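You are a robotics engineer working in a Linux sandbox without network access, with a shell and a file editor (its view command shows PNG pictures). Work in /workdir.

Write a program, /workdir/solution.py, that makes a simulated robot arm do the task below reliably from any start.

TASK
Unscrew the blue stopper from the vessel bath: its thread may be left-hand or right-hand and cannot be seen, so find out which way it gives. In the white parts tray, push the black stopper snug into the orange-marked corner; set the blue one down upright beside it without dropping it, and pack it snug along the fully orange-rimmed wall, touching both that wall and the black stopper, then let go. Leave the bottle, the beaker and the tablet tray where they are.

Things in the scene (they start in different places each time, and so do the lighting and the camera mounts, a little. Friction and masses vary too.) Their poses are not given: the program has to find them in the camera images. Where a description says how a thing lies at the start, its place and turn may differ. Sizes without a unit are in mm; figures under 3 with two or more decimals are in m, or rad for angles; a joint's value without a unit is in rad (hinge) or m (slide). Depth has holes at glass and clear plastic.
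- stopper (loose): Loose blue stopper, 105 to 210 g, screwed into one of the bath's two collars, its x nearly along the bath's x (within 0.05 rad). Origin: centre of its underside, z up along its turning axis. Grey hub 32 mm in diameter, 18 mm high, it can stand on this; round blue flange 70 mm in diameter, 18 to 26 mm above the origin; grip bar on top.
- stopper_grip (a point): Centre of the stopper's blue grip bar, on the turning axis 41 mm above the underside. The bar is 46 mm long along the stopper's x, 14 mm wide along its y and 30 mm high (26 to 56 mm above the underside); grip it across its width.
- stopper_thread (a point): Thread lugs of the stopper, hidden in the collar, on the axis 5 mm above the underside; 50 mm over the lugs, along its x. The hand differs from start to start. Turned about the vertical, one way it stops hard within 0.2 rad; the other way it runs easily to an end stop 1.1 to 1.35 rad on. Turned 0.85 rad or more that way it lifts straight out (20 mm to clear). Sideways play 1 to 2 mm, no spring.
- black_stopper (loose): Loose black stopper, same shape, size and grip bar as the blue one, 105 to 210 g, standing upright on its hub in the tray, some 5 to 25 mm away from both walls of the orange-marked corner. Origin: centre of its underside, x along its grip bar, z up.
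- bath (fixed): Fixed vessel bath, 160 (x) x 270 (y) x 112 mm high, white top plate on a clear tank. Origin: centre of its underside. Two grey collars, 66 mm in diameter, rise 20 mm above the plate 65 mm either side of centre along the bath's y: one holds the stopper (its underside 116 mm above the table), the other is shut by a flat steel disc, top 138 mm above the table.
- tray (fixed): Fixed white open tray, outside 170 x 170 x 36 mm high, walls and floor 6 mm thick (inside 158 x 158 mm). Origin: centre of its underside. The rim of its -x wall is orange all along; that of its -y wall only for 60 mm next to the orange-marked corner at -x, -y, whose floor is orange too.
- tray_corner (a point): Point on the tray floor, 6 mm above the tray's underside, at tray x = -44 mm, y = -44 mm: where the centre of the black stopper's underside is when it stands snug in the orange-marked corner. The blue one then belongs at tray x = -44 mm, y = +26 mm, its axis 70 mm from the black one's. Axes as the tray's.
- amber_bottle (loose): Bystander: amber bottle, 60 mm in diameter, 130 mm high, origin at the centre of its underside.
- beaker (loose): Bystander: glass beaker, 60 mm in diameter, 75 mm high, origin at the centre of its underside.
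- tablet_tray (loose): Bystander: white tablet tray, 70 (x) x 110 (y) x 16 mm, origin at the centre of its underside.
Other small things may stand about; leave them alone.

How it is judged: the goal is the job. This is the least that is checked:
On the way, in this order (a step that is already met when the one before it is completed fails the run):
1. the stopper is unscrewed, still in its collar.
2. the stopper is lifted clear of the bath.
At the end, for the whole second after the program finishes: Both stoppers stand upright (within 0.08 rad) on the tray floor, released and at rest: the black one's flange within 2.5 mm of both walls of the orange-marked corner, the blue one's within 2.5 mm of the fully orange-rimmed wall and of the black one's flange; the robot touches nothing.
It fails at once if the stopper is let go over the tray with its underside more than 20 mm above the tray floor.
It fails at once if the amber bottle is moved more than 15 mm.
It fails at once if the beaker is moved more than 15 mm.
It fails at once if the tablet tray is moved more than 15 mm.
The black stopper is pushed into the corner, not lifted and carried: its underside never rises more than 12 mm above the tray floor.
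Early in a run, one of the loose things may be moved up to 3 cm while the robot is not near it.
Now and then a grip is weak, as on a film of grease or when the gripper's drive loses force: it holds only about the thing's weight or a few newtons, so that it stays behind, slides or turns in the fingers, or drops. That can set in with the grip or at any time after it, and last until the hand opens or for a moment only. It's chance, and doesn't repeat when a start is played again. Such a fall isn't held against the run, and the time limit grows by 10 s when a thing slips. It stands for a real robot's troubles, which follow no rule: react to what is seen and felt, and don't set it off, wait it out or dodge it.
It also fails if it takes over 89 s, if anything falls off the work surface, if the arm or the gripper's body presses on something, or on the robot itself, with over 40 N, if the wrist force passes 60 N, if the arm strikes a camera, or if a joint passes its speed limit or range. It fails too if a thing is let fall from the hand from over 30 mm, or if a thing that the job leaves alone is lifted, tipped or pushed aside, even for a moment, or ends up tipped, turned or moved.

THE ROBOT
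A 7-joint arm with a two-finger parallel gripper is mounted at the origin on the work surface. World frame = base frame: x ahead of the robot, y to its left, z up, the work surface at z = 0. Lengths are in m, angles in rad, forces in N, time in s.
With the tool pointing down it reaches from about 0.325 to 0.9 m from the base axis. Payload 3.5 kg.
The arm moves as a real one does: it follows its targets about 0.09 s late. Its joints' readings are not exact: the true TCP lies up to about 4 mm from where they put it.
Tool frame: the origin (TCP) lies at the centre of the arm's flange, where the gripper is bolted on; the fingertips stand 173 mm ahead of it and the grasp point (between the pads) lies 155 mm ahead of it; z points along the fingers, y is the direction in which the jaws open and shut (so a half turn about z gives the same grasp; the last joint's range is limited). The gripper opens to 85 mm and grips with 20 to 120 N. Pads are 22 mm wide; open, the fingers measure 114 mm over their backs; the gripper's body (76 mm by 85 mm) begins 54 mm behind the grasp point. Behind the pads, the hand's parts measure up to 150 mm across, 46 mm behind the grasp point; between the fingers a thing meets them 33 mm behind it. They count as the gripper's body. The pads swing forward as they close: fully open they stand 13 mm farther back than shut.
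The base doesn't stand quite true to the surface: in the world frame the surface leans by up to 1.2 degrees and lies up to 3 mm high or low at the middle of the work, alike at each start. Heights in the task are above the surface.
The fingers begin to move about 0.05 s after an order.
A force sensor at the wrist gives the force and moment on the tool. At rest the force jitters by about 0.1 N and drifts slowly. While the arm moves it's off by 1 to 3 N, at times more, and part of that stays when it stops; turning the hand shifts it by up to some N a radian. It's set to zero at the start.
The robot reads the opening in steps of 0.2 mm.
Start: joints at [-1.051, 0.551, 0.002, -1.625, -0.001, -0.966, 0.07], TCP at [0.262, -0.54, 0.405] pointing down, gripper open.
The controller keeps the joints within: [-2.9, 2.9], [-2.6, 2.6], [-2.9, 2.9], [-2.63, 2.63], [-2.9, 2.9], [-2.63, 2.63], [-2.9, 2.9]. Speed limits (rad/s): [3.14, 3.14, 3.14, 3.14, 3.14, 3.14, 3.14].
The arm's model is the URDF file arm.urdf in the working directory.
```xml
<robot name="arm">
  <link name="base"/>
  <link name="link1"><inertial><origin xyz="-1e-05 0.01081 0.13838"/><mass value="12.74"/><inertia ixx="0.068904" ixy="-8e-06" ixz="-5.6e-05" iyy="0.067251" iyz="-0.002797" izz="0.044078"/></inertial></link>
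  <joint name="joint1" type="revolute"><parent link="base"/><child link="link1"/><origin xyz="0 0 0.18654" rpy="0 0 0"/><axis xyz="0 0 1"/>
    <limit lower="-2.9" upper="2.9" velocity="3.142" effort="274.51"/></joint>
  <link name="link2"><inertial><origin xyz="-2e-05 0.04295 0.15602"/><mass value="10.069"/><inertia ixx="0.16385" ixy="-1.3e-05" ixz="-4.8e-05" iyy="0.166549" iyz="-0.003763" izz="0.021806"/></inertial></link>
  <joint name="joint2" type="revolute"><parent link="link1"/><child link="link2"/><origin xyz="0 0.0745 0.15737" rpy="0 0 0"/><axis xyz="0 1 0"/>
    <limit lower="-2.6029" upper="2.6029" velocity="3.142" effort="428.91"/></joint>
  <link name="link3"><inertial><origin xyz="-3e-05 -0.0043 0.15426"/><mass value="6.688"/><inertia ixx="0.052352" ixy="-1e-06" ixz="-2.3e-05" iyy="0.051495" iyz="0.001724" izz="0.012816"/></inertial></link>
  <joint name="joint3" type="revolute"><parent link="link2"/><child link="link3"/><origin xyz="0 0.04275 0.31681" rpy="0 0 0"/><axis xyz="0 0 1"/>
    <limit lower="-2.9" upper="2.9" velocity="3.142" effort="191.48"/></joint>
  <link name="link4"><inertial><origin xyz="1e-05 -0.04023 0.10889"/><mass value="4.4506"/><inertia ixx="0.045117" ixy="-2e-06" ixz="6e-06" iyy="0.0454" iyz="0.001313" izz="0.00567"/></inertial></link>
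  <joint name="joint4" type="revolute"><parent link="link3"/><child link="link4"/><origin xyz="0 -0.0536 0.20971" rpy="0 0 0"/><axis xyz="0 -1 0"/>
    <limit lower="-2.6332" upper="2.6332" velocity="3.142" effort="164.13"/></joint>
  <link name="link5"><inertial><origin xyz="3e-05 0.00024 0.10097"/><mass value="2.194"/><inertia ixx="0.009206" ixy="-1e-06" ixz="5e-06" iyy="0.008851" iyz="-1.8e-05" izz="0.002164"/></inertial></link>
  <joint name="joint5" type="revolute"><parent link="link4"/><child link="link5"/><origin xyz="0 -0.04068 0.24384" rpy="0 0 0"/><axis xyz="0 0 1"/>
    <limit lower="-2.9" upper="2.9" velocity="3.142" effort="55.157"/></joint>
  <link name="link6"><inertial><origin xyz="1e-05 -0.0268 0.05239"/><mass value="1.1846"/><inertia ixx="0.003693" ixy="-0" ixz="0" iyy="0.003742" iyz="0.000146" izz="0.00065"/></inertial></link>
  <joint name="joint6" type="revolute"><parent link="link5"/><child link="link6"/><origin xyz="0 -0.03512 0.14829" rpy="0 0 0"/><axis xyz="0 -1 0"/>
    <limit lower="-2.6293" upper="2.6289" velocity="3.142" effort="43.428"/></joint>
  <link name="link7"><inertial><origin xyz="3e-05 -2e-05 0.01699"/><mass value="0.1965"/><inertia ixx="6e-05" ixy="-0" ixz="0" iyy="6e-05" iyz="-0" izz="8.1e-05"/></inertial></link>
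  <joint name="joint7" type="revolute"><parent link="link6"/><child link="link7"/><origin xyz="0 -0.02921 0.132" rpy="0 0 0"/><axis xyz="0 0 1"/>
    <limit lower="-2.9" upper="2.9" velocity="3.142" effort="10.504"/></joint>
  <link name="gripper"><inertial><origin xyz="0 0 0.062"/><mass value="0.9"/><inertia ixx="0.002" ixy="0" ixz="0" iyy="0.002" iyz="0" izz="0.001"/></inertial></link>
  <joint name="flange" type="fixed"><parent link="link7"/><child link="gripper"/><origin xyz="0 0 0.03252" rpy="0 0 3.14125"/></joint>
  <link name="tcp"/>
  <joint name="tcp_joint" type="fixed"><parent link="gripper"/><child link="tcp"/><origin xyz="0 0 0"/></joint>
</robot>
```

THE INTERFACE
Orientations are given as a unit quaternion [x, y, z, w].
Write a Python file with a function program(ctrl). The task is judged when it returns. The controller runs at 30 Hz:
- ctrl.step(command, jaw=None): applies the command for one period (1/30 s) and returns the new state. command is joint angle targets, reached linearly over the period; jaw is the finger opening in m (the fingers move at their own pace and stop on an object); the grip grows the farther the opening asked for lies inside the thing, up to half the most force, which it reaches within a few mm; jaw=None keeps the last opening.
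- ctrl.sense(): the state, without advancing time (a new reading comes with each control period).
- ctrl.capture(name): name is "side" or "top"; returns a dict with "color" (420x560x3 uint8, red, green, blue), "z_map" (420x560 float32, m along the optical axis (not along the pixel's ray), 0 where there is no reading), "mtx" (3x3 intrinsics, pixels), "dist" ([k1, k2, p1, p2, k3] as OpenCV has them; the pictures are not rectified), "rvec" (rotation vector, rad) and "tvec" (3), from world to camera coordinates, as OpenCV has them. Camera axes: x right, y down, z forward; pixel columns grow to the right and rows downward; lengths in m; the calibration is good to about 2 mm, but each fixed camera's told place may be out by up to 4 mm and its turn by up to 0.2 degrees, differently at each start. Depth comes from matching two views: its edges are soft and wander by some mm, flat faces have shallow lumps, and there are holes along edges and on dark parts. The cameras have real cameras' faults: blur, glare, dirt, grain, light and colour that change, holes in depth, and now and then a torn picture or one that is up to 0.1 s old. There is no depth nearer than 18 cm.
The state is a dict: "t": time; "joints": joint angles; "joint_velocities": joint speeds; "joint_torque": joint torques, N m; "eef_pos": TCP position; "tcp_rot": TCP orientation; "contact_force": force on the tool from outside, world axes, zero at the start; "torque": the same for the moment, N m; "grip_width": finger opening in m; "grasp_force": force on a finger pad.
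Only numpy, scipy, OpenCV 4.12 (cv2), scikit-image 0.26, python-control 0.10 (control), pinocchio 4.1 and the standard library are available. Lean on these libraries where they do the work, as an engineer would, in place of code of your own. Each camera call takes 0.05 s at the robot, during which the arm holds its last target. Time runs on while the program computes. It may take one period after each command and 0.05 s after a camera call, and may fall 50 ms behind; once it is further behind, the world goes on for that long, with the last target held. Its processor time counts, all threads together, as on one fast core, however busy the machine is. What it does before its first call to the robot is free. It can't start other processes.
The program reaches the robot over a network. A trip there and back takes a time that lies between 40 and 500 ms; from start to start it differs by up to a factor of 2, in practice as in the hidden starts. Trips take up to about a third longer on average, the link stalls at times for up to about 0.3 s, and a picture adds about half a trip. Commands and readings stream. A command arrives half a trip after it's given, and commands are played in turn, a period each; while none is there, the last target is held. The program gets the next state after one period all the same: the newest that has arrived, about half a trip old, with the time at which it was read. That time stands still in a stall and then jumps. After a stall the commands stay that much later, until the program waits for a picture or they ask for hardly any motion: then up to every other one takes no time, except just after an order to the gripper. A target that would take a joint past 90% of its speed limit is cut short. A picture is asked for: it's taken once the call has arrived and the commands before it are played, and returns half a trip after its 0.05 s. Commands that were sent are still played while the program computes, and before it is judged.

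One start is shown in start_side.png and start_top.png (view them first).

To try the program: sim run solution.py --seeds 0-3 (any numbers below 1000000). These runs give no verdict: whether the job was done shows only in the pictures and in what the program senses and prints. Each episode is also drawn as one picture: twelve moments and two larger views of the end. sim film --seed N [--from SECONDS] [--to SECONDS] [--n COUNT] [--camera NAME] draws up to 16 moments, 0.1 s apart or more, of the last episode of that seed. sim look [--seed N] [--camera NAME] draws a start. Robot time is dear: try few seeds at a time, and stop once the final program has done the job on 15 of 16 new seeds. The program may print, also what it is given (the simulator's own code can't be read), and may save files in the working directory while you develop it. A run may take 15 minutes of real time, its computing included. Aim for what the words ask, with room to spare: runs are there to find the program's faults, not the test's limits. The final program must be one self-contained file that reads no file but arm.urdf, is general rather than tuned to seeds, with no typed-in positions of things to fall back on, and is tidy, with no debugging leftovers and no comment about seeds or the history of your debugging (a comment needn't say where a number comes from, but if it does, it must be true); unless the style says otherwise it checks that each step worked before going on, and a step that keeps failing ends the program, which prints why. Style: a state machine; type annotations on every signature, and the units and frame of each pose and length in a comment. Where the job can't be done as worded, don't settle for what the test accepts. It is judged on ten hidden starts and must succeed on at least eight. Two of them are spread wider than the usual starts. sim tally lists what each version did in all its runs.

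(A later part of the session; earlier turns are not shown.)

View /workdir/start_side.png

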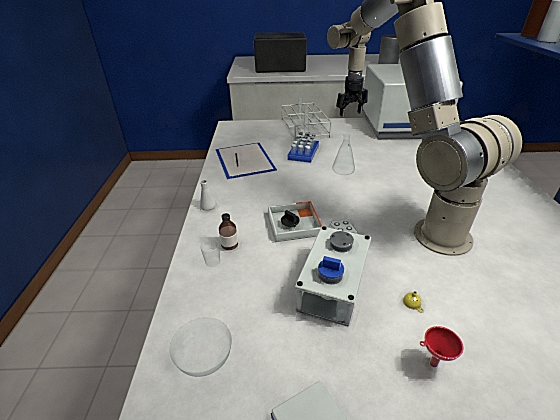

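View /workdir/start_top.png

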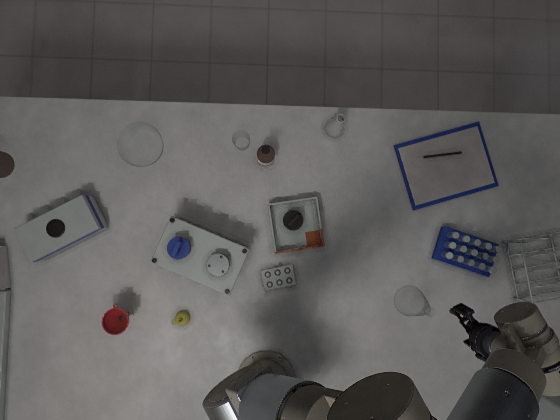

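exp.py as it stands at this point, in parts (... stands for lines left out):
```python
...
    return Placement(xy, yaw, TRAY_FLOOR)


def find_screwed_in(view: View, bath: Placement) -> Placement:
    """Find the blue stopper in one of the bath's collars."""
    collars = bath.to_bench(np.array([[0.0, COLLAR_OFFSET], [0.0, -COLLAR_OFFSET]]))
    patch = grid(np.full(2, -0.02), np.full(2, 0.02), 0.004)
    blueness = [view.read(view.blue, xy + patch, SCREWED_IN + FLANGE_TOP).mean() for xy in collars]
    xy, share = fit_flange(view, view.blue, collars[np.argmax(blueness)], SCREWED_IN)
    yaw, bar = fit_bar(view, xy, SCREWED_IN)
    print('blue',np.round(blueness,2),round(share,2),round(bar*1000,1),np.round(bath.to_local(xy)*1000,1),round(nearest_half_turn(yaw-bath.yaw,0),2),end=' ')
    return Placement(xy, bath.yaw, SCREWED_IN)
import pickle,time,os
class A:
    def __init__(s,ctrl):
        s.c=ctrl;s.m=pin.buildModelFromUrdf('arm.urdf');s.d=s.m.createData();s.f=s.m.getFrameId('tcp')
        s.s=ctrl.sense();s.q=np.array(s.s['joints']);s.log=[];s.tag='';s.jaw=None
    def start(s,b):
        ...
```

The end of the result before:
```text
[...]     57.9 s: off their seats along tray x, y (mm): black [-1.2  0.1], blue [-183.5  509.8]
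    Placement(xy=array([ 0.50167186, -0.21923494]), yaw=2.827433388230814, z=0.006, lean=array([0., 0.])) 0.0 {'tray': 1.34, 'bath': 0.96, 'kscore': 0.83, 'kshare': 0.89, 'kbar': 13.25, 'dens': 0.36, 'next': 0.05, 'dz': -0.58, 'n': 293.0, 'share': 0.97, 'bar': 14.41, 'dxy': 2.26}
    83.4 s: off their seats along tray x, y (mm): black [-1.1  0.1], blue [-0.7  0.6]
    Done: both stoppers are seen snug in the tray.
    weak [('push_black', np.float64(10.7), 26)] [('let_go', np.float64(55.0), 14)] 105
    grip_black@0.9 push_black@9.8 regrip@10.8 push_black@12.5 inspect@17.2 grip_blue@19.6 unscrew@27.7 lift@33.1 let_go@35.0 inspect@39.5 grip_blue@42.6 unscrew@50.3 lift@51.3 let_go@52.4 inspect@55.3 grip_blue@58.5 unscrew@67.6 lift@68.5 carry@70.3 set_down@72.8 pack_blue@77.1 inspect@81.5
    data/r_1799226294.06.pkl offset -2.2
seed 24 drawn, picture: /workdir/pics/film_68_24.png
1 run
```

```bash
cd /workdir; python3 pl.py data/r_1799226294.06.pkl 30 70; cp pics/pl.png pics/pl1.png; python3 pl.py data/r_1799226073.09.pkl 46 78
```

View /workdir/pics/pl1.png

View /workdir/pics/pl.png

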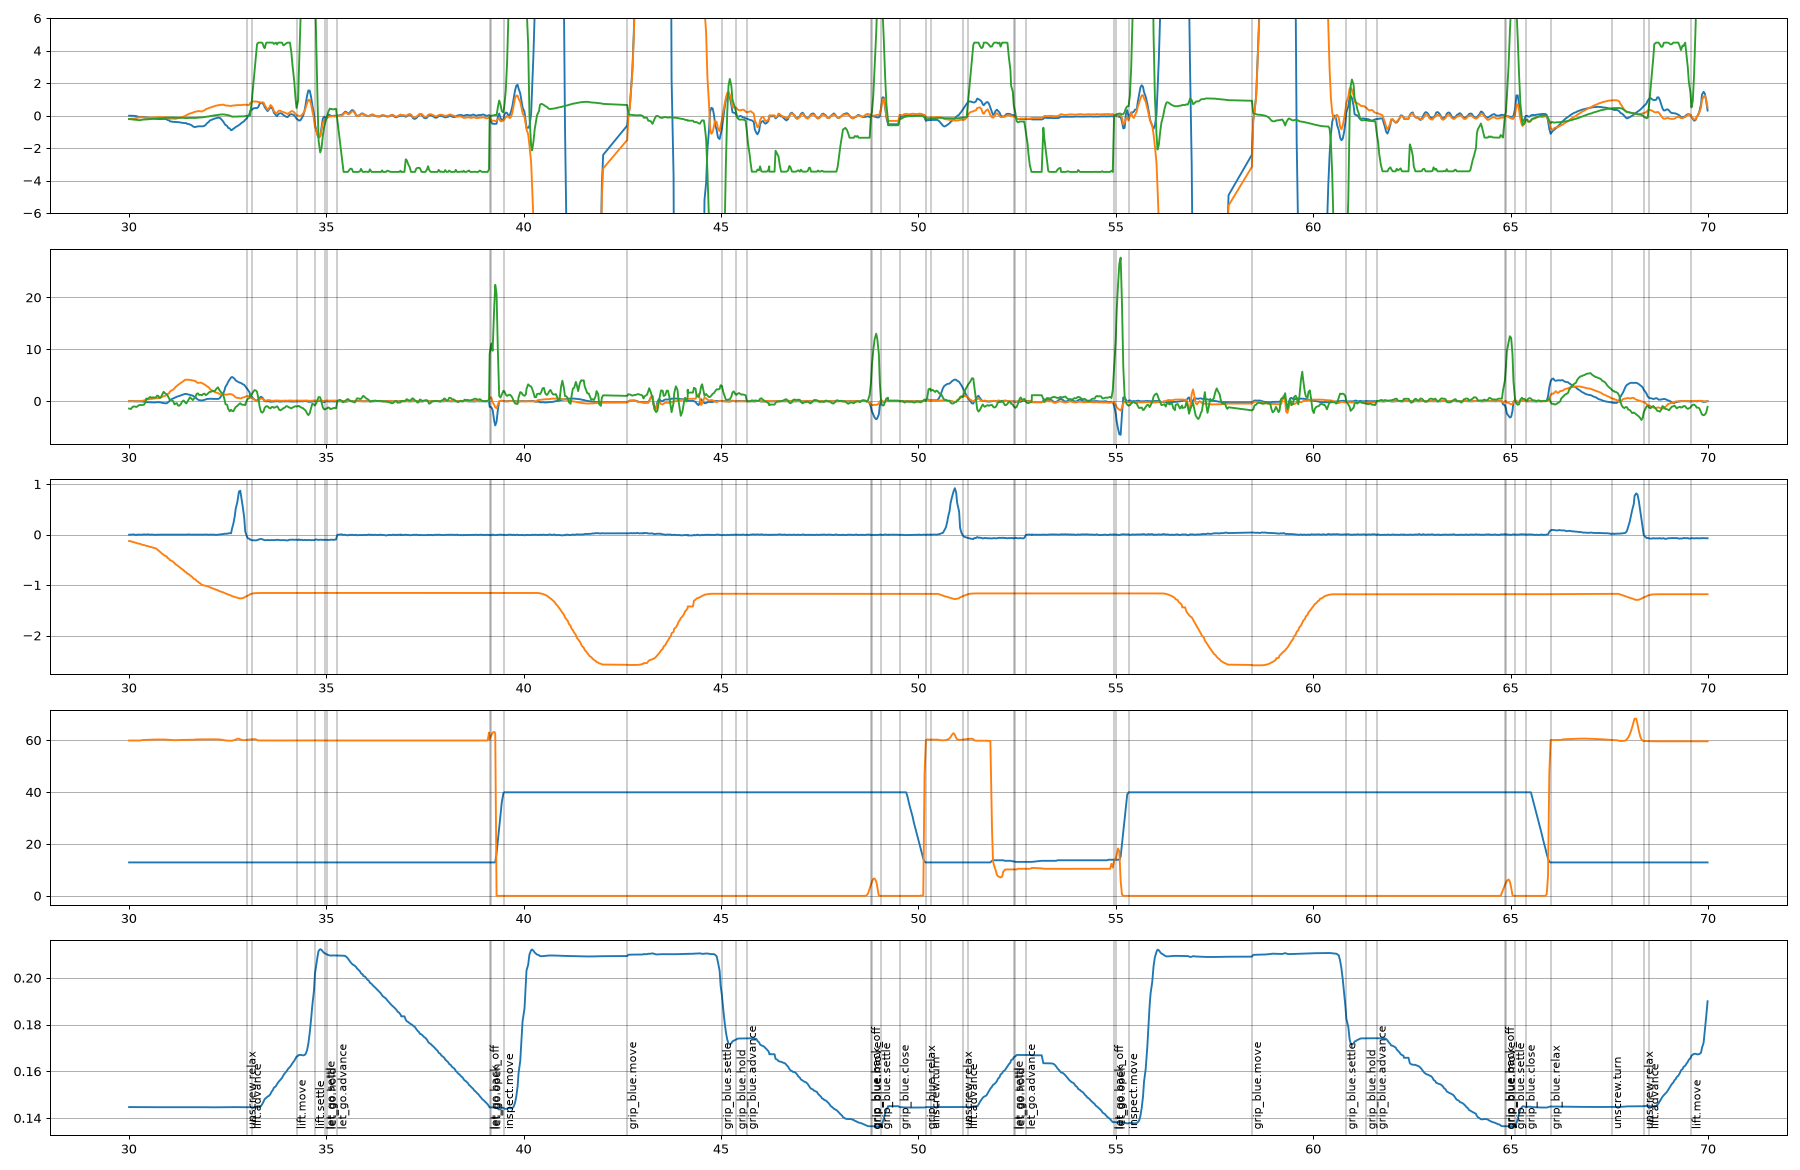

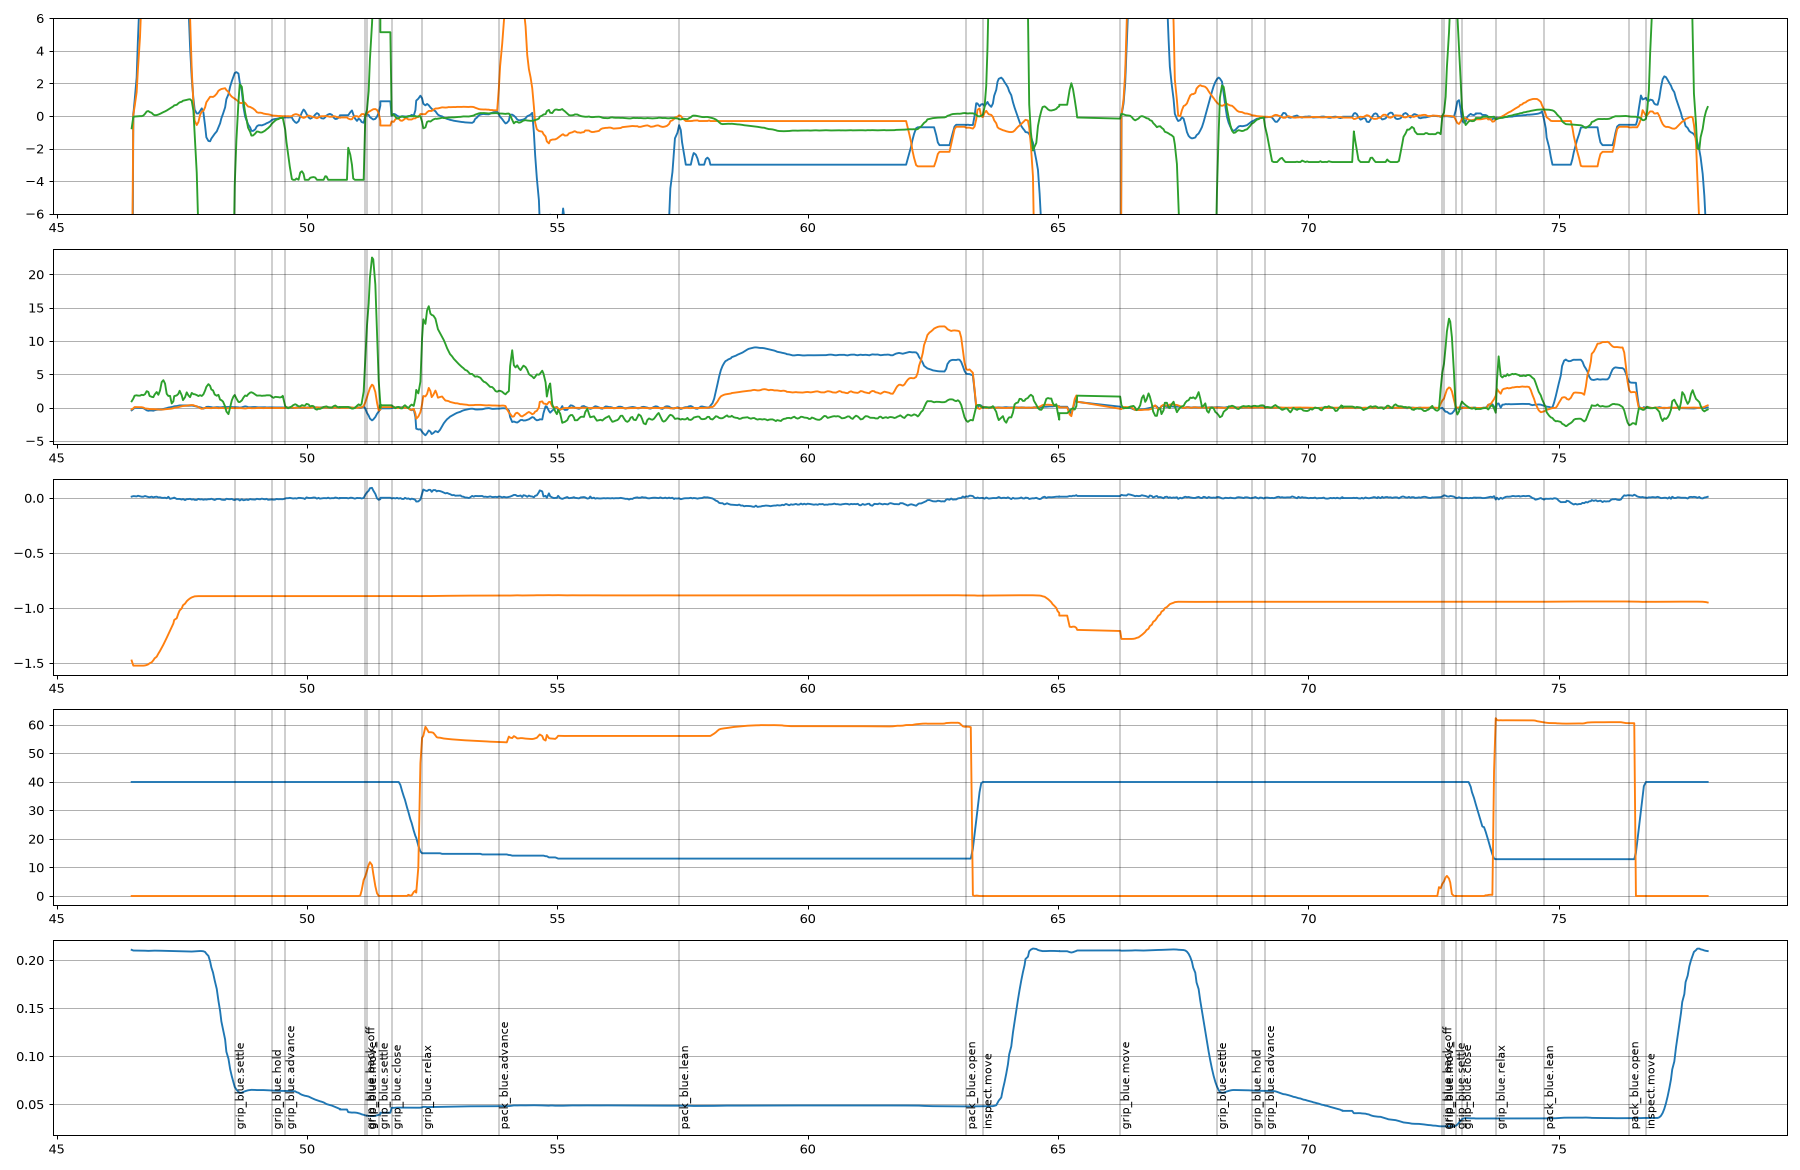

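```bash
cd /workdir; python3 - <<'E'
import re
def sub(s,a,b):
    assert a in s,a
    return s.replace(a,b,1)
s=open('p_head.py').read()
s=sub(s,'''    """The pads press too lightly, or are pried apart, on a stopper that is standing on something."""
''','''    """The pads press too lightly on the grip bar, or are pried apart by it."""


class GripLost(StepFailed):
    """The grip bar has left the fingers."""
''')
open('p_head.py','w').write(s)

s=open('p_vis.py').read()
s=''.join(l for l in s.splitlines(True) if 'DBG' not in l)
s=sub(s,'density[peak] < 0.08','density[peak] < 0.14');s=sub(s,'len(points) < 60','len(points) < 120')
s=sub(s,'return np.all(np.abs(local) < HAND_HALF, axis=1).sum() < 10','return bool(np.all(np.abs(local) < HAND_HALF, axis=1).sum() < 10)')
s=sub(s,'xy, share = fit_flange(view, -np.log','xy, _ = fit_flange(view, -np.log')
s=sub(s,'if score < 0.25 or bar < 0.005','if score < 0.2 or bar < 0.005')
s=sub(s,'''def fit_leaning''','''def find_screwed_in(view: View, bath: Placement) -> Placement:
    """Find which of the bath's collars holds the blue stopper."""
    collars = bath.to_bench(np.array([[0.0, COLLAR_OFFSET], [0.0, -COLLAR_OFFSET]]))
    patch = grid(np.full(2, -0.02), np.full(2, 0.02), 0.004)
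    blueness = np.array([view.read(view.blue, xy + patch, SCREWED_IN + FLANGE_TOP).mean() for xy in collars])
    if np.ptp(blueness) < 0.06:
        raise StepFailed("the blue stopper is not seen in either collar")
    collar = collars[blueness.argmax()]
    xy, share = fit_flange(view, view.blue * (view.grey + 0.15), collar, SCREWED_IN)
    return Placement(xy if share > 0.6 and in_collar(xy, bath) else collar, bath.yaw, SCREWED_IN)


def fit_leaning''')
s=sub(s,'"""Find the blue stopper, in its collar or wherever it has come to rest."""','"""Find the blue stopper wherever it has come to rest; its lean is zero if it is plainly upright."""')
s=sub(s,'''        colour = np.median(''','''        # Colours are relative to the surface's, which takes out the light's strength and tint.
        colour = np.median(''')
open('p_vis.py','w').write(s)

s=open('p_hand.py').read()
s=sub(s,'raise StepFailed("the stopper slipped','raise GripLost("the stopper slipped')
s=sub(s,'np.linalg.norm((track[-1] - track[-7])[:2]) < 0.0002','(track[-1] - track[-7]) @ direction < 0.0002')
s=sub(s,'''        self.fresh = state["t"] > self.time
''','''        self.fresh = state["t"] > self.time  # false while the link stalls
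''')
open('p_hand.py','w').write(s)

s=open('p_job.py').read()
s=sub(s,'''    REGRIP = auto()
''','''    REGRIP = auto()
    PUT_BACK = auto()
''')
s=sub(s,'''    A weak grip on a standing stopper leads to REGRIP and back; any other failure leads through
    LET_GO to INSPECT, which sees what remains to be done.''','''    A weak grip on a standing stopper leads to REGRIP, and one while lifting to PUT_BACK. Any other
    failure leads through LET_GO to INSPECT, which sees what remains to be done.''')
s=sub(s,'''        self.interrupted = State.DONE''','''        self.askew = False  # whether it was leaning when it was last gripped
        self.lift_start = 0.0  # m, height of the hand at the start of the latest lift
        self.interrupted = State.DONE''')
s=sub(s,'''                self.blue = find_blue(self.view, self.clutter, self.bath, self.tray)
                return''','''                self.blue = find_screwed_in(self.view, self.bath)
                return''')
s=sub(s,'''        self.blue = find_blue(self.view, self.clutter, self.bath, self.tray)
        print(self.blue, self.blue.tilt, {k:round(float(x),2) for k,x in DBG.items()})
''','''        if self.lifted:
            self.blue = find_blue(self.view, self.clutter, self.bath, self.tray)
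''')
s=sub(s,'''        self.look_at(self.tray.xy, np.inf if self.interrupted is State.INSPECT else 0.22)''','''        hidden = self.interrupted is State.INSPECT
        self.look_at(self.tray.xy, np.inf if hidden else 0.22)''')
s=sub(s,'''        if in_collar(blue.xy, self.bath) and (supported or not self.lifted):
''','''        if blue.z == SCREWED_IN:
''')
s=sub(s,'''            self.grip(blue, nearest_half_turn(self.bar_yaw, shut), doubt)
''','''            self.grip(blue, nearest_half_turn(self.bar_yaw, shut), doubt)
            self.askew = False
''')
s=sub(s,'''        self.grip(blue, yaw, doubt)
        return State.PACK_BLUE if blue.z == TRAY_FLOOR else State.LIFT''','''        raised = self.grip(blue, yaw, doubt) - self.felt_offset - blue.z
        self.askew = blue.tilt > 0 or (supported and raised > 0.005)
        return State.PACK_BLUE if blue.z == TRAY_FLOOR and not self.askew else State.LIFT''')
s=sub(s,'''        hand.aloft = self.lifted = True
''','''        hand.aloft = self.lifted = True
        self.lift_start = hand.target[2]
''')
s=sub(s,'raise StepFailed("the grip is too weak','raise GripWeak("the grip is too weak')
s=sub(s,'or self.blue.tilt > 0:\n            raise','or self.askew:\n            raise')
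s=sub(s,'''    def let_go(''','''    def put_back(self) -> State:
        """Go straight back down, with the stopper if it is still held, and grip it afresh."""
        hand = self.hand
        if hand.aloft:
            hand.tare()
            hand.descend(hand.target[2] - self.lift_start, WARY)
            hand.gripping = False
            hand.back_off()
        hand.open()
        hand.tare()
        if hand.descend(hand.target[2] - self.lift_start, WARY):
            hand.back_off()
            raise StepFailed("the stopper is not back where it stood")
        hand.close()
        return State.UNSCREW if self.blue.z == SCREWED_IN else State.LIFT

    def let_go(''')
s=sub(s,'''    def run(''','''    @staticmethod
    def remedy(state: State, failure: StepFailed) -> State:
        """Return the state that follows a failure in state."""
        if state in (State.LIFT, State.PUT_BACK) and isinstance(failure, (GripWeak, GripLost)):
            return State.PUT_BACK
        return State.REGRIP if isinstance(failure, GripWeak) else State.LET_GO

    def run(''')
s=sub(s,'following = State.REGRIP if isinstance(failure, GripWeak) else State.LET_GO','following = self.remedy(state, failure)')
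s=sub(s,'''        print(f"{self.hand.time:.1f} s: off their seats along tray x, y (mm): "
              f"black {np.round(black_gaps * 1000, 1)}, blue {np.round(blue_gaps * 1000, 1)}")
''','''        print(f"{self.hand.time:.1f} s: seen off their seats along tray x, y (mm): "
              f"black {np.round(black_gaps * 1000, 1)}, blue {np.round(blue_gaps * 1000, 1)}")
''')
open('p_job.py','w').write(s)
E
sh mk.sh; cat solution.py; awk 'length>115' solution.py; python3 -m pyflakes solution.py
```

```bash
cd /workdir; cat > t4.py <<'E'
import pickle,glob
exec(open('solution.py').read())
o=[]
for f in sorted(glob.glob('data/c_*')):
    C=pickle.load(open(f,'rb'))['top'][:3];b,s=fit_bench(C);v=View(C,b,s);tr=find_tray(v);ba=find_bath(v)
    a=find_screwed_in(v,ba);c=find_blue(v,blue_clutter(v),ba,tr);find_black(v,tr);o.append(np.linalg.norm(a.xy-c.xy)*1000)
print(len(o),max(o))
E
python3 t4.py; sh st.sh weak 25; sh st.sh rim 26
```

```text
"""Unscrew the blue stopper from the bath and pack it beside the black one in the tray.

Units are m, rad, N, N m and s. Unless a comment says otherwise, poses and forces are in the
BENCH frame: the world frame leaned so that z = 0 is the work surface. A yaw is the angle of a
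thing's x axis about bench z. The top camera says roughly where things are; heights and the
final fit come from touch, and the camera checks the result.
"""
from __future__ import annotations

from collections import Counter
from dataclasses import dataclass, field
from enum import Enum, auto
from typing import Any, Callable

import cv2
import numpy as np
import pinocchio as pin
from scipy import ndimage, optimize
from scipy.spatial.transform import Rotation

Array = np.ndarray
cv2.setNumThreads(1)

# Stopper, m, in its own frame (origin at the centre of its underside).
FLANGE_RADIUS = 0.035
FLANGE_THICKNESS = 0.008
FLANGE_TOP = 0.026
BAR_MIDDLE = 0.041
BAR_TOP = 0.056
BAR_LENGTH = 0.046
BAR_WIDTH = 0.014

# Tray, m, in its own frame.
TRAY_FLOOR = 0.006
TRAY_HEIGHT = 0.036
TRAY_INNER = 0.079  # centre to the inner face of a wall
TRAY_RIM = 0.082  # centre to the middle of a rim
ORANGE_END = -0.025  # x at which the orange on the -y rim ends
BLACK_SEAT = np.array([-0.044, -0.044])
BLUE_SEAT = np.array([-0.044, 0.026])

# Bath, m, in its own frame.
BATH_HALF = np.array([0.080, 0.135])
PLATE_TOP = 0.112
COLLAR_OFFSET = 0.065
SCREWED_IN = 0.116  # height of the stopper's underside in its collar

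# The part of the surface that is searched, m: (x, y) low and high corners, and its middle.
AREA_LOW = np.array([0.20, -0.60])
AREA_HIGH = np.array([0.92, 0.60])
AREA_MIDDLE = (AREA_LOW + AREA_HIGH) / 2

UP = np.array([0.0, 0.0, 1.0])


class StepFailed(Exception):
    """A step did not have the effect that it should have had."""


class GripWeak(StepFailed):
    """The pads press too lightly on the grip bar, or are pried apart by it."""


class GripLost(StepFailed):
    """The grip bar has left the fingers."""


def turn2(yaw: float) -> Array:
    """Return the 2x2 rotation by yaw (rad)."""
    return np.array([[np.cos(yaw), -np.sin(yaw)], [np.sin(yaw), np.cos(yaw)]])


def nearest_half_turn(yaw: float, near: float) -> float:
    """Return yaw plus the whole number of half turns that brings it closest to near (rad)."""
    return near + (yaw - near + np.pi / 2) % np.pi - np.pi / 2


def azimuth(point: Array) -> float:
    """Return the direction, rad, in which a bench point lies from the arm's base."""
    return float(np.arctan2(point[1], point[0]))


@dataclass
class Placement:
    """Where a thing stands."""

    xy: Array  # m, bench frame
    yaw: float  # rad, bench frame
    z: float = 0.0  # m, its underside above the surface
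    lean: Array = field(default_factory=lambda: np.zeros(2))  # bench x and y of its unit z axis

    @property
    def tilt(self) -> float:
        """The angle, rad, by which it is off upright."""
        return float(np.arcsin(np.linalg.norm(self.lean)))

    def to_bench(self, local: Array) -> Array:
        """Map (..., 2) points, m, from the thing's frame to the bench frame."""
        return local @ turn2(self.yaw).T + self.xy

    def to_local(self, xy: Array) -> Array:
        """Map (..., 2) points, m, from the bench frame to the thing's frame."""
        return (xy - self.xy) @ turn2(self.yaw)

    def axis(self, index: int) -> Array:
        """Return the thing's x (0) or y (1) axis as a unit 3-vector in the bench frame."""
        return np.append(turn2(self.yaw)[:, index], 0.0)


# ----------------------------------------------------------------------------- seeing

SEEN_RADIUS = 0.0346  # m, a flange's radius as the blurred picture shows it
HAND_HALF = np.array([0.040, 0.064])  # m, half the size of the hand's body along tool x and y


def merged_depth(frames: list[dict]) -> Array:
    """Return the per-pixel median of the frames' depth readings, m; NaN where there is none."""
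    depth = np.array([frame["z_map"] for frame in frames], float)
    count = (depth > 0).sum(axis=0, keepdims=True)
    ordered = np.sort(np.where(depth > 0, depth, np.nan), axis=0)
    low = np.take_along_axis(ordered, np.maximum(count - 1, 0) // 2, axis=0)
    high = np.take_along_axis(ordered, count // 2, axis=0)
    return (low[0] + high[0]) / 2


def camera_rays(frame: dict) -> tuple[Array, Array]:
    """Return the camera's centre (m) and each pixel's ray per m of depth, in the world frame."""
    rows, cols = frame["z_map"].shape
    pixels = np.dstack(np.meshgrid(np.arange(cols), np.arange(rows))).astype(float)
    ideal = cv2.undistortPoints(pixels.reshape(-1, 1, 2), frame["mtx"], frame["dist"])
    rotation = cv2.Rodrigues(frame["rvec"])[0]
    rays = np.dstack([ideal.reshape(rows, cols, 2), np.ones((rows, cols))]) @ rotation
    return -rotation.T @ frame["tvec"], rays


def in_area(points: Array) -> Array:
    """Tell which of the (..., 3) points, m, lie over the searched part of the surface."""
    return np.all((points[..., :2] > AREA_LOW) & (points[..., :2] < AREA_HIGH), axis=-1)


def fit_bench(frames: list[dict]) -> tuple[pin.SE3, float]:
    """Return the bench frame's pose in the world, and the factor that corrects the depth.

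    Depth gives the surface's lean well but its height badly, so the surface is taken to pass
    through world z = 0 at the middle of the work and the depth is scaled to agree.
    """
    centre, rays = camera_rays(frames[0])
    points = (centre + rays * merged_depth(frames)[..., None])[::3, ::3]
    points = points[in_area(points) & (np.abs(points[..., 2]) < 0.04)]
    if len(points) < 500:
        raise StepFailed("the work surface is not seen")
    design = np.column_stack([points[:, :2] - AREA_MIDDLE, np.ones(len(points))])
    plane = optimize.least_squares(lambda p: design @ p - points[:, 2], np.zeros(3),
                                   jac=lambda p: design, loss="cauchy", f_scale=0.003).x
    normal = np.append(-plane[:2], 1.0)
    rotation = Rotation.align_vectors([normal], [UP])[0].as_matrix()
    middle = np.append(AREA_MIDDLE, 0.0)
    return pin.SE3(rotation, middle - rotation @ middle), centre[2] / (centre[2] - plane[2])


class View:
    """Several frames of one camera merged into images that can be read at bench points."""

    def __init__(self, frames: list[dict], bench: pin.SE3, depth_scale: float) -> None:
        self.frame = frames[0]
        self.bench = bench
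        centre, rays = camera_rays(self.frame)
        depth = merged_depth(frames) * depth_scale
        holes = np.isnan(depth)
        nearest = ndimage.distance_transform_edt(holes, return_distances=False, return_indices=True)
        world = centre + rays * depth[tuple(nearest)][..., None]
        self.points = (world - bench.translation) @ bench.rotation  # m, bench frame, per pixel
        self.height = self.points[..., 2].astype(np.float32)  # m above the surface

        # Colours are relative to the surface's, which takes out the light's strength and tint.
        colour = np.median([frame["color"] for frame in frames], axis=0)
        surface = in_area(self.points) & (np.abs(self.height) < 0.008)
        colour = (colour / np.median(colour[surface], axis=0)).astype(np.float32)
        red, green, blue = np.moveaxis(colour, -1, 0)
        self.grey = colour.mean(axis=-1)
        self.brightest = colour.max(axis=-1)
        self.orange = (red - blue) / (self.grey + 0.15)
        self.blue = (blue - (red + green) / 2) / (self.grey + 0.15)

    def read(self, image: Array, xy: Array, z: float | Array) -> Array:
        """Interpolate image where the bench points (..., 2) at height z, m, appear."""
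        points = np.concatenate([xy, np.broadcast_to(z, xy.shape[:-1])[..., None]], axis=-1)
        world = points.reshape(-1, 3) @ self.bench.rotation.T + self.bench.translation
        pixels = cv2.projectPoints(world, *(self.frame[key] for key in ("rvec", "tvec", "mtx", "dist")))[0]
        values = ndimage.map_coordinates(image, pixels[:, 0, ::-1].T, order=1, mode="nearest")
        return values.reshape(xy.shape[:-1])


def grid(low: Array, high: Array, step: float) -> Array:
    """Return an (nx, ny, 2) lattice of points from low to high, all in m."""
    axes = [np.arange(a, b + step / 2, step) for a, b in zip(low, high)]
    return np.stack(np.meshgrid(*axes, indexing="ij"), axis=-1)


def match_shape(maps: list[Array], lattice: Array, shape: Callable[[Array], list[Array]],
                reach: float, yaws: Array) -> tuple[Placement, float]:
    """Find the placement at which a shape's images correlate best with maps on the lattice.

    shape gives one image per map for points (m) in the thing's frame, within reach (m) of it.
    """
    step = lattice[1, 0, 0] - lattice[0, 0, 0]
    cells = int(reach / step)
    patch = grid(np.full(2, -cells * step), np.full(2, cells * step), step)
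    padded = [np.pad(image, cells).astype(np.float32) for image in maps]
    best_score, best = -np.inf, Placement(np.zeros(2), 0.0)
    for yaw in yaws:
        score = np.zeros(lattice.shape[:2], np.float32)
        for image, model in zip(padded, shape(patch @ turn2(yaw))):
            score += cv2.matchTemplate(image, model.astype(np.float32), cv2.TM_CCORR)
        cell = np.unravel_index(score.argmax(), score.shape)
        if score[cell] > best_score:
            best_score, best = float(score[cell]), Placement(lattice[cell], float(yaw))
    return best, best_score


def contrast(inside: Array, around: Array) -> Array:
    """Return weights that take the mean over the mask inside less the mean over around."""
    return inside / inside.sum() - around / around.sum()


def polish(start: Placement, score: Callable[[Placement], float]) -> Placement:
    """Return the placement near start with the highest score."""
    steps = np.array([0.003, 0.003, 0.04])  # m, m, rad

    def shifted(offset: Array) -> Placement:
        return Placement(start.xy + offset[:2], start.yaw + offset[2], start.z)

    result = optimize.minimize(lambda p: -score(shifted(p * steps)), np.zeros(3), method="Nelder-Mead",
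                               options={"initial_simplex": np.vstack([np.zeros(3), np.eye(3)]),
                                        "xatol": 0.03, "fatol": np.inf, "maxfev": 150})
    return shifted(result.x * steps)


def find_tray(view: View) -> Placement:
    """Find the tray by its raised rim and the orange on it."""
    def shape(local: Array) -> list[Array]:
        x, y = local[..., 0], local[..., 1]
        off_rim = np.abs(np.abs(local).max(axis=-1) - TRAY_RIM)
        rim, beside = off_rim < 0.005, (off_rim > 0.010) & (off_rim < 0.020)
        marked = (x < -TRAY_INNER + 0.003) | ((y < -TRAY_INNER + 0.003) & (x < ORANGE_END))
        return [contrast(rim, beside), contrast(rim & marked, (rim & ~marked) | beside)]

    lattice = grid(AREA_LOW, AREA_HIGH, 0.005)
    maps = [np.clip(view.read(view.height, lattice, TRAY_HEIGHT) / 0.02, 0, 1),
            np.clip(view.read(view.orange, lattice, TRAY_HEIGHT) / 0.3, 0, 1)]
    tray, score = match_shape(maps, lattice, shape, 0.14, np.radians(np.arange(0, 360, 6)))
    if score < 0.5:
        raise StepFailed("the tray is not seen")

    along = np.linspace(-0.075, 0.075, 40)
    long_rim = np.column_stack([np.full(40, -TRAY_RIM), along])
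    short_rim = np.column_stack([np.linspace(-0.08, ORANGE_END - 0.005, 20), np.full(20, -TRAY_RIM)])
    orange = cv2.GaussianBlur(view.orange * (view.grey + 0.15), (0, 0), 0.6)
    rim = np.vstack([long_rim, short_rim])
    outward = np.repeat([[-0.005, 0.0], [0.0, -0.005]], [40, 20], axis=0)
    probes = np.array([rim, rim + outward, rim - outward])

    def ridge(pose: Placement) -> float:
        on, outer, inner = view.read(orange, pose.to_bench(probes), TRAY_HEIGHT - 0.001).mean(axis=1)
        return on - (outer + inner) / 2

    return polish(tray, ridge)


def find_bath(view: View) -> Placement:
    """Find the bath by its top plate."""
    def shape(local: Array) -> list[Array]:
        outside = (np.abs(local) - BATH_HALF).max(axis=-1)
        return [contrast(outside < 0, (outside >= 0) & (outside < 0.02))]

    lattice = grid(AREA_LOW, AREA_HIGH, 0.006)
    raised = ((view.height > 0.6 * PLATE_TOP) & (view.height < SCREWED_IN + BAR_TOP + 0.02)).astype(np.float32)
    bath, score = match_shape([view.read(raised, lattice, PLATE_TOP)], lattice, shape, 0.19,
                              np.radians(np.arange(-90, 90, 6)))
    if score < 0.6:
        raise StepFailed("the bath is not seen")
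    local = grid(-BATH_HALF - 0.009, BATH_HALF + 0.009, 0.006)
    outside = (np.abs(local) - BATH_HALF).max(axis=-1)
    edge = np.abs(outside) < 0.012
    soft = cv2.GaussianBlur(raised, (0, 0), 1.0)
    weights = -np.sign(outside[edge])
    return polish(bath, lambda pose: weights @ view.read(soft, pose.to_bench(local[edge]), PLATE_TOP))


def fit_flange(view: View, image: Array, xy: Array, z: float) -> tuple[Array, float]:
    """Fit the outline of a flange that is bright in image, for a stopper near xy at height z (m).

    Returns its centre (m) and the share of the outline that was seen on the fitted circle.
    """
    angles = np.linspace(0, 2 * np.pi, 64, endpoint=False)
    spokes = np.column_stack([np.cos(angles), np.sin(angles)])
    share = 0.0
    for span in (0.012, 0.005):
        radii = FLANGE_RADIUS + np.arange(-span, span, 0.00025)
        profiles = view.read(image, xy + spokes[:, None] * radii[:, None], z + FLANGE_TOP - 0.004)
        fall = -ndimage.gaussian_filter1d(profiles, 6, axis=1, order=1, mode="nearest")
        outline = xy + spokes * radii[fall.argmax(axis=1), None]
        fit = optimize.least_squares(lambda p: np.linalg.norm(outline - p, axis=1) - SEEN_RADIUS, xy,
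                                     loss="cauchy", f_scale=0.0007, x_scale=0.001)
        xy, share = fit.x, float(np.mean(np.abs(fit.fun) < 0.0015))
    return xy, share


def fit_bar(view: View, xy: Array, z: float) -> tuple[float, float]:
    """Return the grip bar's yaw (rad) and how far it stands out (m), for a stopper at xy, z (m)."""
    def shape(local: Array) -> list[Array]:
        x, y = np.abs(local[..., 0]), np.abs(local[..., 1])
        return [contrast((x < BAR_LENGTH / 2) & (y < BAR_WIDTH / 2),
                         (x < BAR_LENGTH / 2) & (y > BAR_WIDTH / 2) & (y < 1.2 * BAR_WIDTH))]

    lattice = grid(xy - 0.04, xy + 0.04, 0.002)
    above = np.maximum(view.read(view.height, lattice, z + BAR_TOP) - z - FLANGE_TOP, 0)
    bar, score = match_shape([above], lattice, shape, 0.03, np.radians(np.arange(0, 180, 3)))
    return bar.yaw, score


def find_black(view: View, tray: Placement) -> Placement:
    """Find the black stopper standing in the tray."""
    def shape(local: Array) -> list[Array]:
        radius = np.linalg.norm(local, axis=-1)
        return [contrast(radius < FLANGE_RADIUS, (radius > FLANGE_RADIUS) & (radius < 0.042))] * 2

    lattice = grid(tray.xy - 0.12, tray.xy + 0.12, 0.003)
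    inside = np.abs(tray.to_local(lattice)).max(axis=-1) < TRAY_INNER
< truncated lines 330-735 >
....ctrl = ctrl
        self.survey()
        self.hand = Hand(ctrl, self.bench)
        self.home = self.hand.target[:2].copy()  # m, where the arm is out of the camera's way
        self.felt_offset = 0.0  # m, heights as the arm feels them less the true ones
        self.opening_sense = 1.0  # the way about z in which the thread is thought to give
        self.bar_yaw = self.bath.yaw  # rad, of the blue stopper in its collar as last felt
        self.lifted = False  # whether the blue stopper has been drawn out of its collar
        self.askew = False  # whether it was leaning when it was last gripped
        self.lift_start = 0.0  # m, height of the hand at the start of the latest lift
        self.interrupted = State.DONE  # the state that failed last, if any has
        self.tried: Counter[State] = Counter()
        self.passed: Counter[State] = Counter()

    def capture(self) -> list[dict]:
        """Take enough frames for their median to outvote a torn one."""
        return [self.ctrl.capture("top") for _ in range(3)]

    def survey(self) -> None:
        """Find the surface and the things on it before the arm moves."""
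        for tries_left in reversed(range(MAX_TRIES)):
            try:
                frames = self.capture()
                self.bench, self.depth_scale = fit_bench(frames)
                self.view = View(frames, self.bench, self.depth_scale)
                self.clutter = blue_clutter(self.view)
                self.tray = find_tray(self.view)
                self.bath = find_bath(self.view)
                self.black = find_black(self.view, self.tray)
                self.blue = find_screwed_in(self.view, self.bath)
                return
            except StepFailed:
                if not tries_left:
                    raise

    def look_at(self, xy: Array, distance: float) -> None:
        """Stand off from xy (m) by distance (m) towards home, out of the camera's way, and look."""
        homeward = self.home - xy
        post = xy + homeward * min(1.0, distance / np.linalg.norm(homeward))
        self.travel(post, self.hand.target_yaw + azimuth(post) - azimuth(self.hand.target))
        self.view = View(self.capture(), self.bench, self.depth_scale)

    def travel(self, xy: Array, yaw: float, speed: float = 0.4) -> None:
        """Rise to the travel height and go to xy (m) and yaw (rad) there."""
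        hand = self.hand
        if hand.target[2] < TRAVEL_HEIGHT - 0.005:
            hand.move(np.append(hand.target[:2], TRAVEL_HEIGHT))
        hand.move(np.append(xy, TRAVEL_HEIGHT), yaw, speed)

    def grip(self, stopper: Placement, yaw: float, doubt: float) -> float:
        """Grip a stopper's bar with the hand at yaw (rad), feeling for the flange with the fingertips.

        doubt (m) is how far its height may be out. Returns its underside's height as felt, m.
        """
        hand = self.hand
        xy = stopper.xy + BAR_MIDDLE * stopper.lean
        expected = stopper.z + self.felt_offset - TIP_SETBACK
        self.travel(xy, yaw)
        hand.move(np.append(xy, expected + BAR_TOP + doubt + 0.003))
        hand.tare()
        if not (hand.descend(BAR_TOP - FLANGE_TOP + 0.004, WARY) or hand.descend(2 * doubt + 0.006, GENTLE)):
            raise StepFailed("the fingers did not meet the flange")
        felt = hand.position[2] + TIP_SETBACK - FLANGE_TOP
        hand.back_off()
        if felt > stopper.z + self.felt_offset + 0.018:
            raise StepFailed("the fingers landed on the grip bar")
        hand.move(np.append(xy, felt + GRIP_HEIGHT))
        hand.settle()
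        hand.close()
        return felt

    def slide(self, local: Array) -> None:
        """Slide the gripped stopper over the tray floor to local (m, tray frame), or until it is stopped."""
        hand = self.hand
        way = np.append(self.tray.to_bench(local) - hand.target[:2], 0.0)
        length = np.linalg.norm(way)
        if length > 0.002:
            hand.advance(way / length, length, 0.007, 6.0, yielding=True)

    def seat(self, seat: Array) -> None:
        """Push the gripped stopper along tray -x, then -y, until it bears on both sides, and let go.

        seat (m, tray frame) is about where that should be.
        """
        hand = self.hand
        hand.lowest = hand.target[2] - 0.0003
        here, ready = self.tray.to_local(hand.target[:2]), seat + SEAT_APPROACH
        if np.abs(here - seat).max() > SEAT_APPROACH:
            self.slide(np.array([here[0], max(here[1], ready[1])]))
            self.slide(ready)
        inward = -np.array([self.tray.axis(0), self.tray.axis(1)])
        for lead in ([0.003, 0.0], [0.001, 0.003], [0.002, 0.002]):  # m along tray -x and -y
            if not hand.bear(lead @ inward, SEAT_APPROACH + 0.014):
                raise StepFailed("the stopper does not come to bear")
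        if np.min(-inward @ hand.force) < 2.0:
            raise StepFailed("the stopper does not bear on both sides")
        for _ in range(round(0.3 / PERIOD)):
            hand.lean([0.0006, 0.0006] @ inward)
        hand.open()

    def grip_black(self) -> State:
        """Take a last look from close by, in case the black stopper has moved, and grip it."""
        self.look_at(self.black.xy, 0.18)
        self.black = find_black(self.view, self.tray)
        felt = self.grip(self.black, nearest_half_turn(self.black.yaw, azimuth(self.black.xy)), 0.008)
        self.felt_offset = float(np.clip(felt - TRAY_FLOOR, -0.008, 0.008))
        return State.PUSH_BLACK

    def push_black(self) -> State:
        """Push the black stopper along the floor into the marked corner."""
        self.seat(BLACK_SEAT)
        return State.INSPECT

    def inspect(self) -> State:
        """Look at both stoppers and choose what remains to be done."""
        hidden = self.interrupted is State.INSPECT
        self.look_at(self.tray.xy, np.inf if hidden else 0.22)
        if self.lifted:
            self.blue = find_blue(self.view, self.clutter, self.bath, self.tray)
        if self.blue.tilt > TOPPLED and self.tried[State.RIGHT_BLUE] < 2:
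            return State.RIGHT_BLUE
        if self.blue.tilt > 0:
            return State.GRIP_BLUE
        self.black = find_black(self.view, self.tray)
        black_gaps = self.tray.to_local(self.black.xy) - BLACK_SEAT
        blue_gaps = self.tray.to_local(self.blue.xy) - BLUE_SEAT
        print(f"{self.hand.time:.1f} s: seen off their seats along tray x, y (mm): "
              f"black {np.round(black_gaps * 1000, 1)}, blue {np.round(blue_gaps * 1000, 1)}")
        black_limit, blue_limit = (FELT_SNUG if self.passed[state] >= 2 else SEEN_SNUG
                                   for state in (State.PUSH_BLACK, State.PACK_BLUE))
        # The blue one's place along the wall includes the black one's gap, and is seen better.
        if blue_gaps.min() > -0.005 and blue_gaps.max() < blue_limit and black_gaps[0] < black_limit:
            return State.DONE
        return State.GRIP_BLACK if black_gaps.max() > black_limit else State.GRIP_BLUE

    def grip_blue(self) -> State:
        """Grip the blue stopper in its collar, or wherever it has been left."""
        blue = self.blue
        supported = blue.z == support_height(blue.xy, self.bath, self.tray)
        doubt = 0.004 if supported else 0.010
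        if blue.z == SCREWED_IN:
            if self.lifted and abs(nearest_half_turn(blue.yaw - self.bar_yaw, 0.0)) > 0.35:
                self.bar_yaw = blue.yaw
            shut = nearest_half_turn(self.bath.yaw, azimuth(blue.xy))
            self.grip(blue, nearest_half_turn(self.bar_yaw, shut), doubt)
            self.askew = False
            return State.UNSCREW
        yaw = nearest_half_turn(blue.yaw, azimuth(blue.xy))
        if not hand_fits(self.view, np.append(blue.xy, blue.z + GRIP_HEIGHT), yaw):
            raise StepFailed("there is no room for the hand at the blue stopper")
        raised = self.grip(blue, yaw, doubt) - self.felt_offset - blue.z
        self.askew = blue.tilt > 0 or (supported and raised > 0.005)
        return State.PACK_BLUE if blue.z == TRAY_FLOOR and not self.askew else State.LIFT

    def unscrew(self) -> State:
        """Turn the stopper one way and, if that stops at once, the other, as far as its end stop."""
        hand = self.hand
        shut = nearest_half_turn(self.bath.yaw, azimuth(self.blue.xy))
        for sense in (self.opening_sense, -self.opening_sense):
            self.opening_sense = sense
            wrist_room = JOINT_LIMITS[6] - 0.1 - sense * (shut - azimuth(self.blue.xy))
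            try:
                # Slowly where a stop may come, briskly in between (rad from shut, rad of lead).
                for until, lead in ((0.28, 0.05), (1.02, 0.14), (min(1.48, wrist_room), 0.06)):
                    if hand.turn(sense, max(until - sense * (hand.target_yaw - shut), 0.0), lead):
                        break
            finally:
                self.bar_yaw = hand.yaw
            if sense * (hand.yaw - shut) > UNSCREWED:
                hand.turn(-sense, sense * (hand.target_yaw - hand.yaw) + 0.08, 0.08)
                hand.relax(4.0)
                self.bar_yaw = hand.yaw
                return State.LIFT
        raise StepFailed("the stopper gives in neither direction")

    def lift(self) -> State:
        """Draw the stopper straight up, feeling for a catch until it is clear of the collar."""
        hand = self.hand
        hand.aloft = self.lifted = True
        self.lift_start = hand.target[2]
        if hand.advance(UP, 0.022, 0.0045, 10.0, yielding=True):
            hand.back_off()
            raise StepFailed("the stopper does not come out")
        if hand.firm:
            hand.move(np.append(hand.target[:2], TRAVEL_HEIGHT))
            hand.settle()
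        if not hand.firm:
            raise GripWeak("the grip is too weak to carry the stopper")
        return State.CARRY

    def carry(self) -> State:
        """Bring the stopper over the free part of the tray."""
        spot = self.tray.to_bench(SET_DOWN_SPOT)
        self.travel(spot, nearest_half_turn(self.tray.yaw, azimuth(spot)), 0.22)
        return State.SET_DOWN

    def set_down(self) -> State:
        """Lower the stopper until the tray floor is felt; it may hang low in the fingers."""
        hand = self.hand
        standing = TRAY_FLOOR + GRIP_HEIGHT + self.felt_offset
        hand.move(np.append(hand.target[:2], standing + 0.030))
        hand.tare()
        if not (hand.descend(0.026, WARY) or hand.descend(0.016, GENTLE)):
            raise StepFailed("the tray floor was not felt")
        hand.back_off()
        hand.zero[2] += WEIGHT
        hand.relax(2.5)
        hand.aloft = False
        if hand.position[2] > standing + 0.012 or self.askew:
            raise StepFailed("the stopper sits badly in the fingers")
        return State.PACK_BLUE

    def pack_blue(self) -> State:
        """Slide the blue stopper against the orange wall, then along it against the black one."""
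        self.seat(BLUE_SEAT)
        return State.INSPECT

    def regrip(self) -> State:
        """Open and close the fingers on the spot."""
        self.hand.gripping = False
        self.hand.back_off()
        self.hand.open()
        self.hand.tare()
        self.hand.close()
        return self.interrupted

    def put_back(self) -> State:
        """Go straight back down, with the stopper if it is still held, and grip it afresh."""
        hand = self.hand
        if hand.aloft:
            hand.tare()
            hand.descend(hand.target[2] - self.lift_start, WARY)
            hand.gripping = False
            hand.back_off()
        hand.open()
        hand.tare()
        if hand.descend(hand.target[2] - self.lift_start, WARY):
            hand.back_off()
            raise StepFailed("the stopper is not back where it stood")
        hand.close()
        return State.UNSCREW if self.blue.z == SCREWED_IN else State.LIFT

    def let_go(self) -> State:
        """Open the fingers, first lowering a held stopper on to whatever is under it."""
        hand = self.hand
        if hand.aloft:
            hand.tare()
            if not hand.descend(hand.target[2] - FLANGE_TOP + 0.01, WARY):
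                raise StepFailed("there is nothing to set the stopper on")
        hand.gripping = False
        hand.back_off()
        hand.open()
        return State.INSPECT

    def right_blue(self) -> State:
        """Tip a toppled stopper back on to its hub by pressing the high edge of its flange down."""
        hand, blue = self.hand, self.blue
        outward = np.append(-blue.lean / np.linalg.norm(blue.lean), 0.0)
        cos, sin = np.cos(blue.tilt), np.sin(blue.tilt)
        edge = (np.append(blue.xy, blue.z + self.felt_offset) + (FLANGE_RADIUS * cos - FLANGE_TOP * sin) * outward
                + (FLANGE_RADIUS * sin + FLANGE_TOP * cos) * UP)
        yaw = nearest_half_turn(azimuth(outward), azimuth(edge))
        if not hand_fits(self.view, edge + 0.022 * outward - 0.02 * UP, yaw):
            raise StepFailed("there is no room for the hand to right the blue stopper")
        self.travel(edge[:2], yaw)
        hand.open(0.0)
        hand.move(edge + 0.016 * UP)
        hand.tare()
        if not hand.descend(0.019, WARY):
            hand.advance(0.8 * outward - 0.6 * UP, 0.028, 0.003, 5.0)
        hand.back_off()
        hand.advance(0.6 * outward + 0.8 * UP, 0.030, 0.005, 8.0)
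        hand.move(np.append(hand.target[:2], TRAVEL_HEIGHT))
        hand.open()
        return State.INSPECT

    @staticmethod
    def remedy(state: State, failure: StepFailed) -> State:
        """Return the state that follows a failure in state."""
        if state in (State.LIFT, State.PUT_BACK) and isinstance(failure, (GripWeak, GripLost)):
            return State.PUT_BACK
        return State.REGRIP if isinstance(failure, GripWeak) else State.LET_GO

    def run(self) -> None:
        """Run the states until the job is done or one of them keeps failing."""
        state, trouble = State.GRIP_BLACK, "it had no effect"
        while state is not State.DONE:
            if self.tried[state] >= MAX_TRIES * (3 if state is State.INSPECT else 1):
                raise StepFailed(f"{state.name} was tried {self.tried[state]} times; last trouble: {trouble}")
            self.tried[state] += 1
            try:
                following = getattr(self, state.name.lower())()
                self.passed[state] += 1
            except StepFailed as failure:
                print(f"{self.hand.time:.1f} s: {state.name} failed: {failure}")
                self.interrupted, trouble = state, str(failure)
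                following = self.remedy(state, failure)
            state = following


def program(ctrl: Any) -> None:
    """Do the job, or print why it could not be done."""
    try:
        Job(ctrl).run()
        print("Done: both stoppers are seen snug in the tray.")
    except StepFailed as failure:
        print(f"Stopped: {failure}")
```

```text
44 0.06431542565813976
== weak
seed 25: ran (62.61 s, 0.9 s of it while the program computed)
  peaks (forces smoothed over 0.04 s; joint_speed as a share of its limit): {'wrist_N': 14.39, 'joint_speed': 0.62}
  printed:
    10.2 s: PUSH_BLACK failed: the grip is weak (19 N, opening 14 mm)
    13.6 s: PUSH_BLACK failed: the grip is weak (26 N, opening 14 mm)
    17.0 s: PUSH_BLACK failed: the grip is weak (21 N, opening 14 mm)
    23.0 s: seen off their seats along tray x, y (mm): black [-0.9 -0.1], blue [ 85.2 421.8]
    39.9 s: LIFT failed: the grip is too weak to carry the stopper
    60.6 s: seen off their seats along tray x, y (mm): black [-1.  -1.2], blue [-0.3 -0.9]
    Done: both stoppers are seen snug in the tray.
    weak [('push_black', np.float64(10.2), 19)] [('regrip', np.float64(17.0), 15)] 7
    grip_black@0.8 push_black@10.2 regrip@10.3 push_black@11.8 regrip@13.6 push_black@15.2 regrip@17.0 push_black@18.8 inspect@21.1 grip_blue@23.6 unscrew@30.8 lift@37.7 put_back@39.9 unscrew@45.0 lift@45.8 carry@47.9 set_down@49.8 pack_blue@54.3 inspect@58.7
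    data/r_1799226488.13.pkl offset -2.7
seed 25 drawn, picture: /workdir/pics/film_69_25.png
1 run
== rim
seed 26: ran (73.65 s, 1.12 s of it while the program computed)
  peaks (forces smoothed over 0.04 s; joint_speed as a share of its limit): {'wrist_N': 17.61, 'joint_speed': 0.71}
  printed:
    17.1 s: seen off their seats along tray x, y (mm): black [ 0.8 -0.5], blue [ 77.1 274.6]
    staged at [ 0.7126005  -0.14188572  0.04633129] lean [0. 0. 1.] yaw -0.9978853960856074 37.7083
    41.3 s: seen off their seats along tray x, y (mm): black [ 0.7 -0.5], blue [ 98.2 -10.7]
    56.0 s: SET_DOWN failed: the stopper sits badly in the fingers
    58.3 s: seen off their seats along tray x, y (mm): black [ 0.8 -0.4], blue [32. 10.]
    71.5 s: seen off their seats along tray x, y (mm): black [ 1.1 -0.8], blue [-0.2 -0.7]
    Done: both stoppers are seen snug in the tray.
    weak [] [] 0
    grip_black@0.9 push_black@9.8 inspect@15.3 grip_blue@17.7 unscrew@24.1 lift@30.0 carry@32.1 inspect@40.2 grip_blue@42.0 lift@49.1 carry@51.9 set_down@53.0 let_go@56.0 inspect@56.4 grip_blue@59.0 pack_blue@65.5 inspect@69.6
    data/r_1799226604.36.pkl offset -2.3
seed 26 drawn, picture: /workdir/pics/film_70_26.png
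1 run
```

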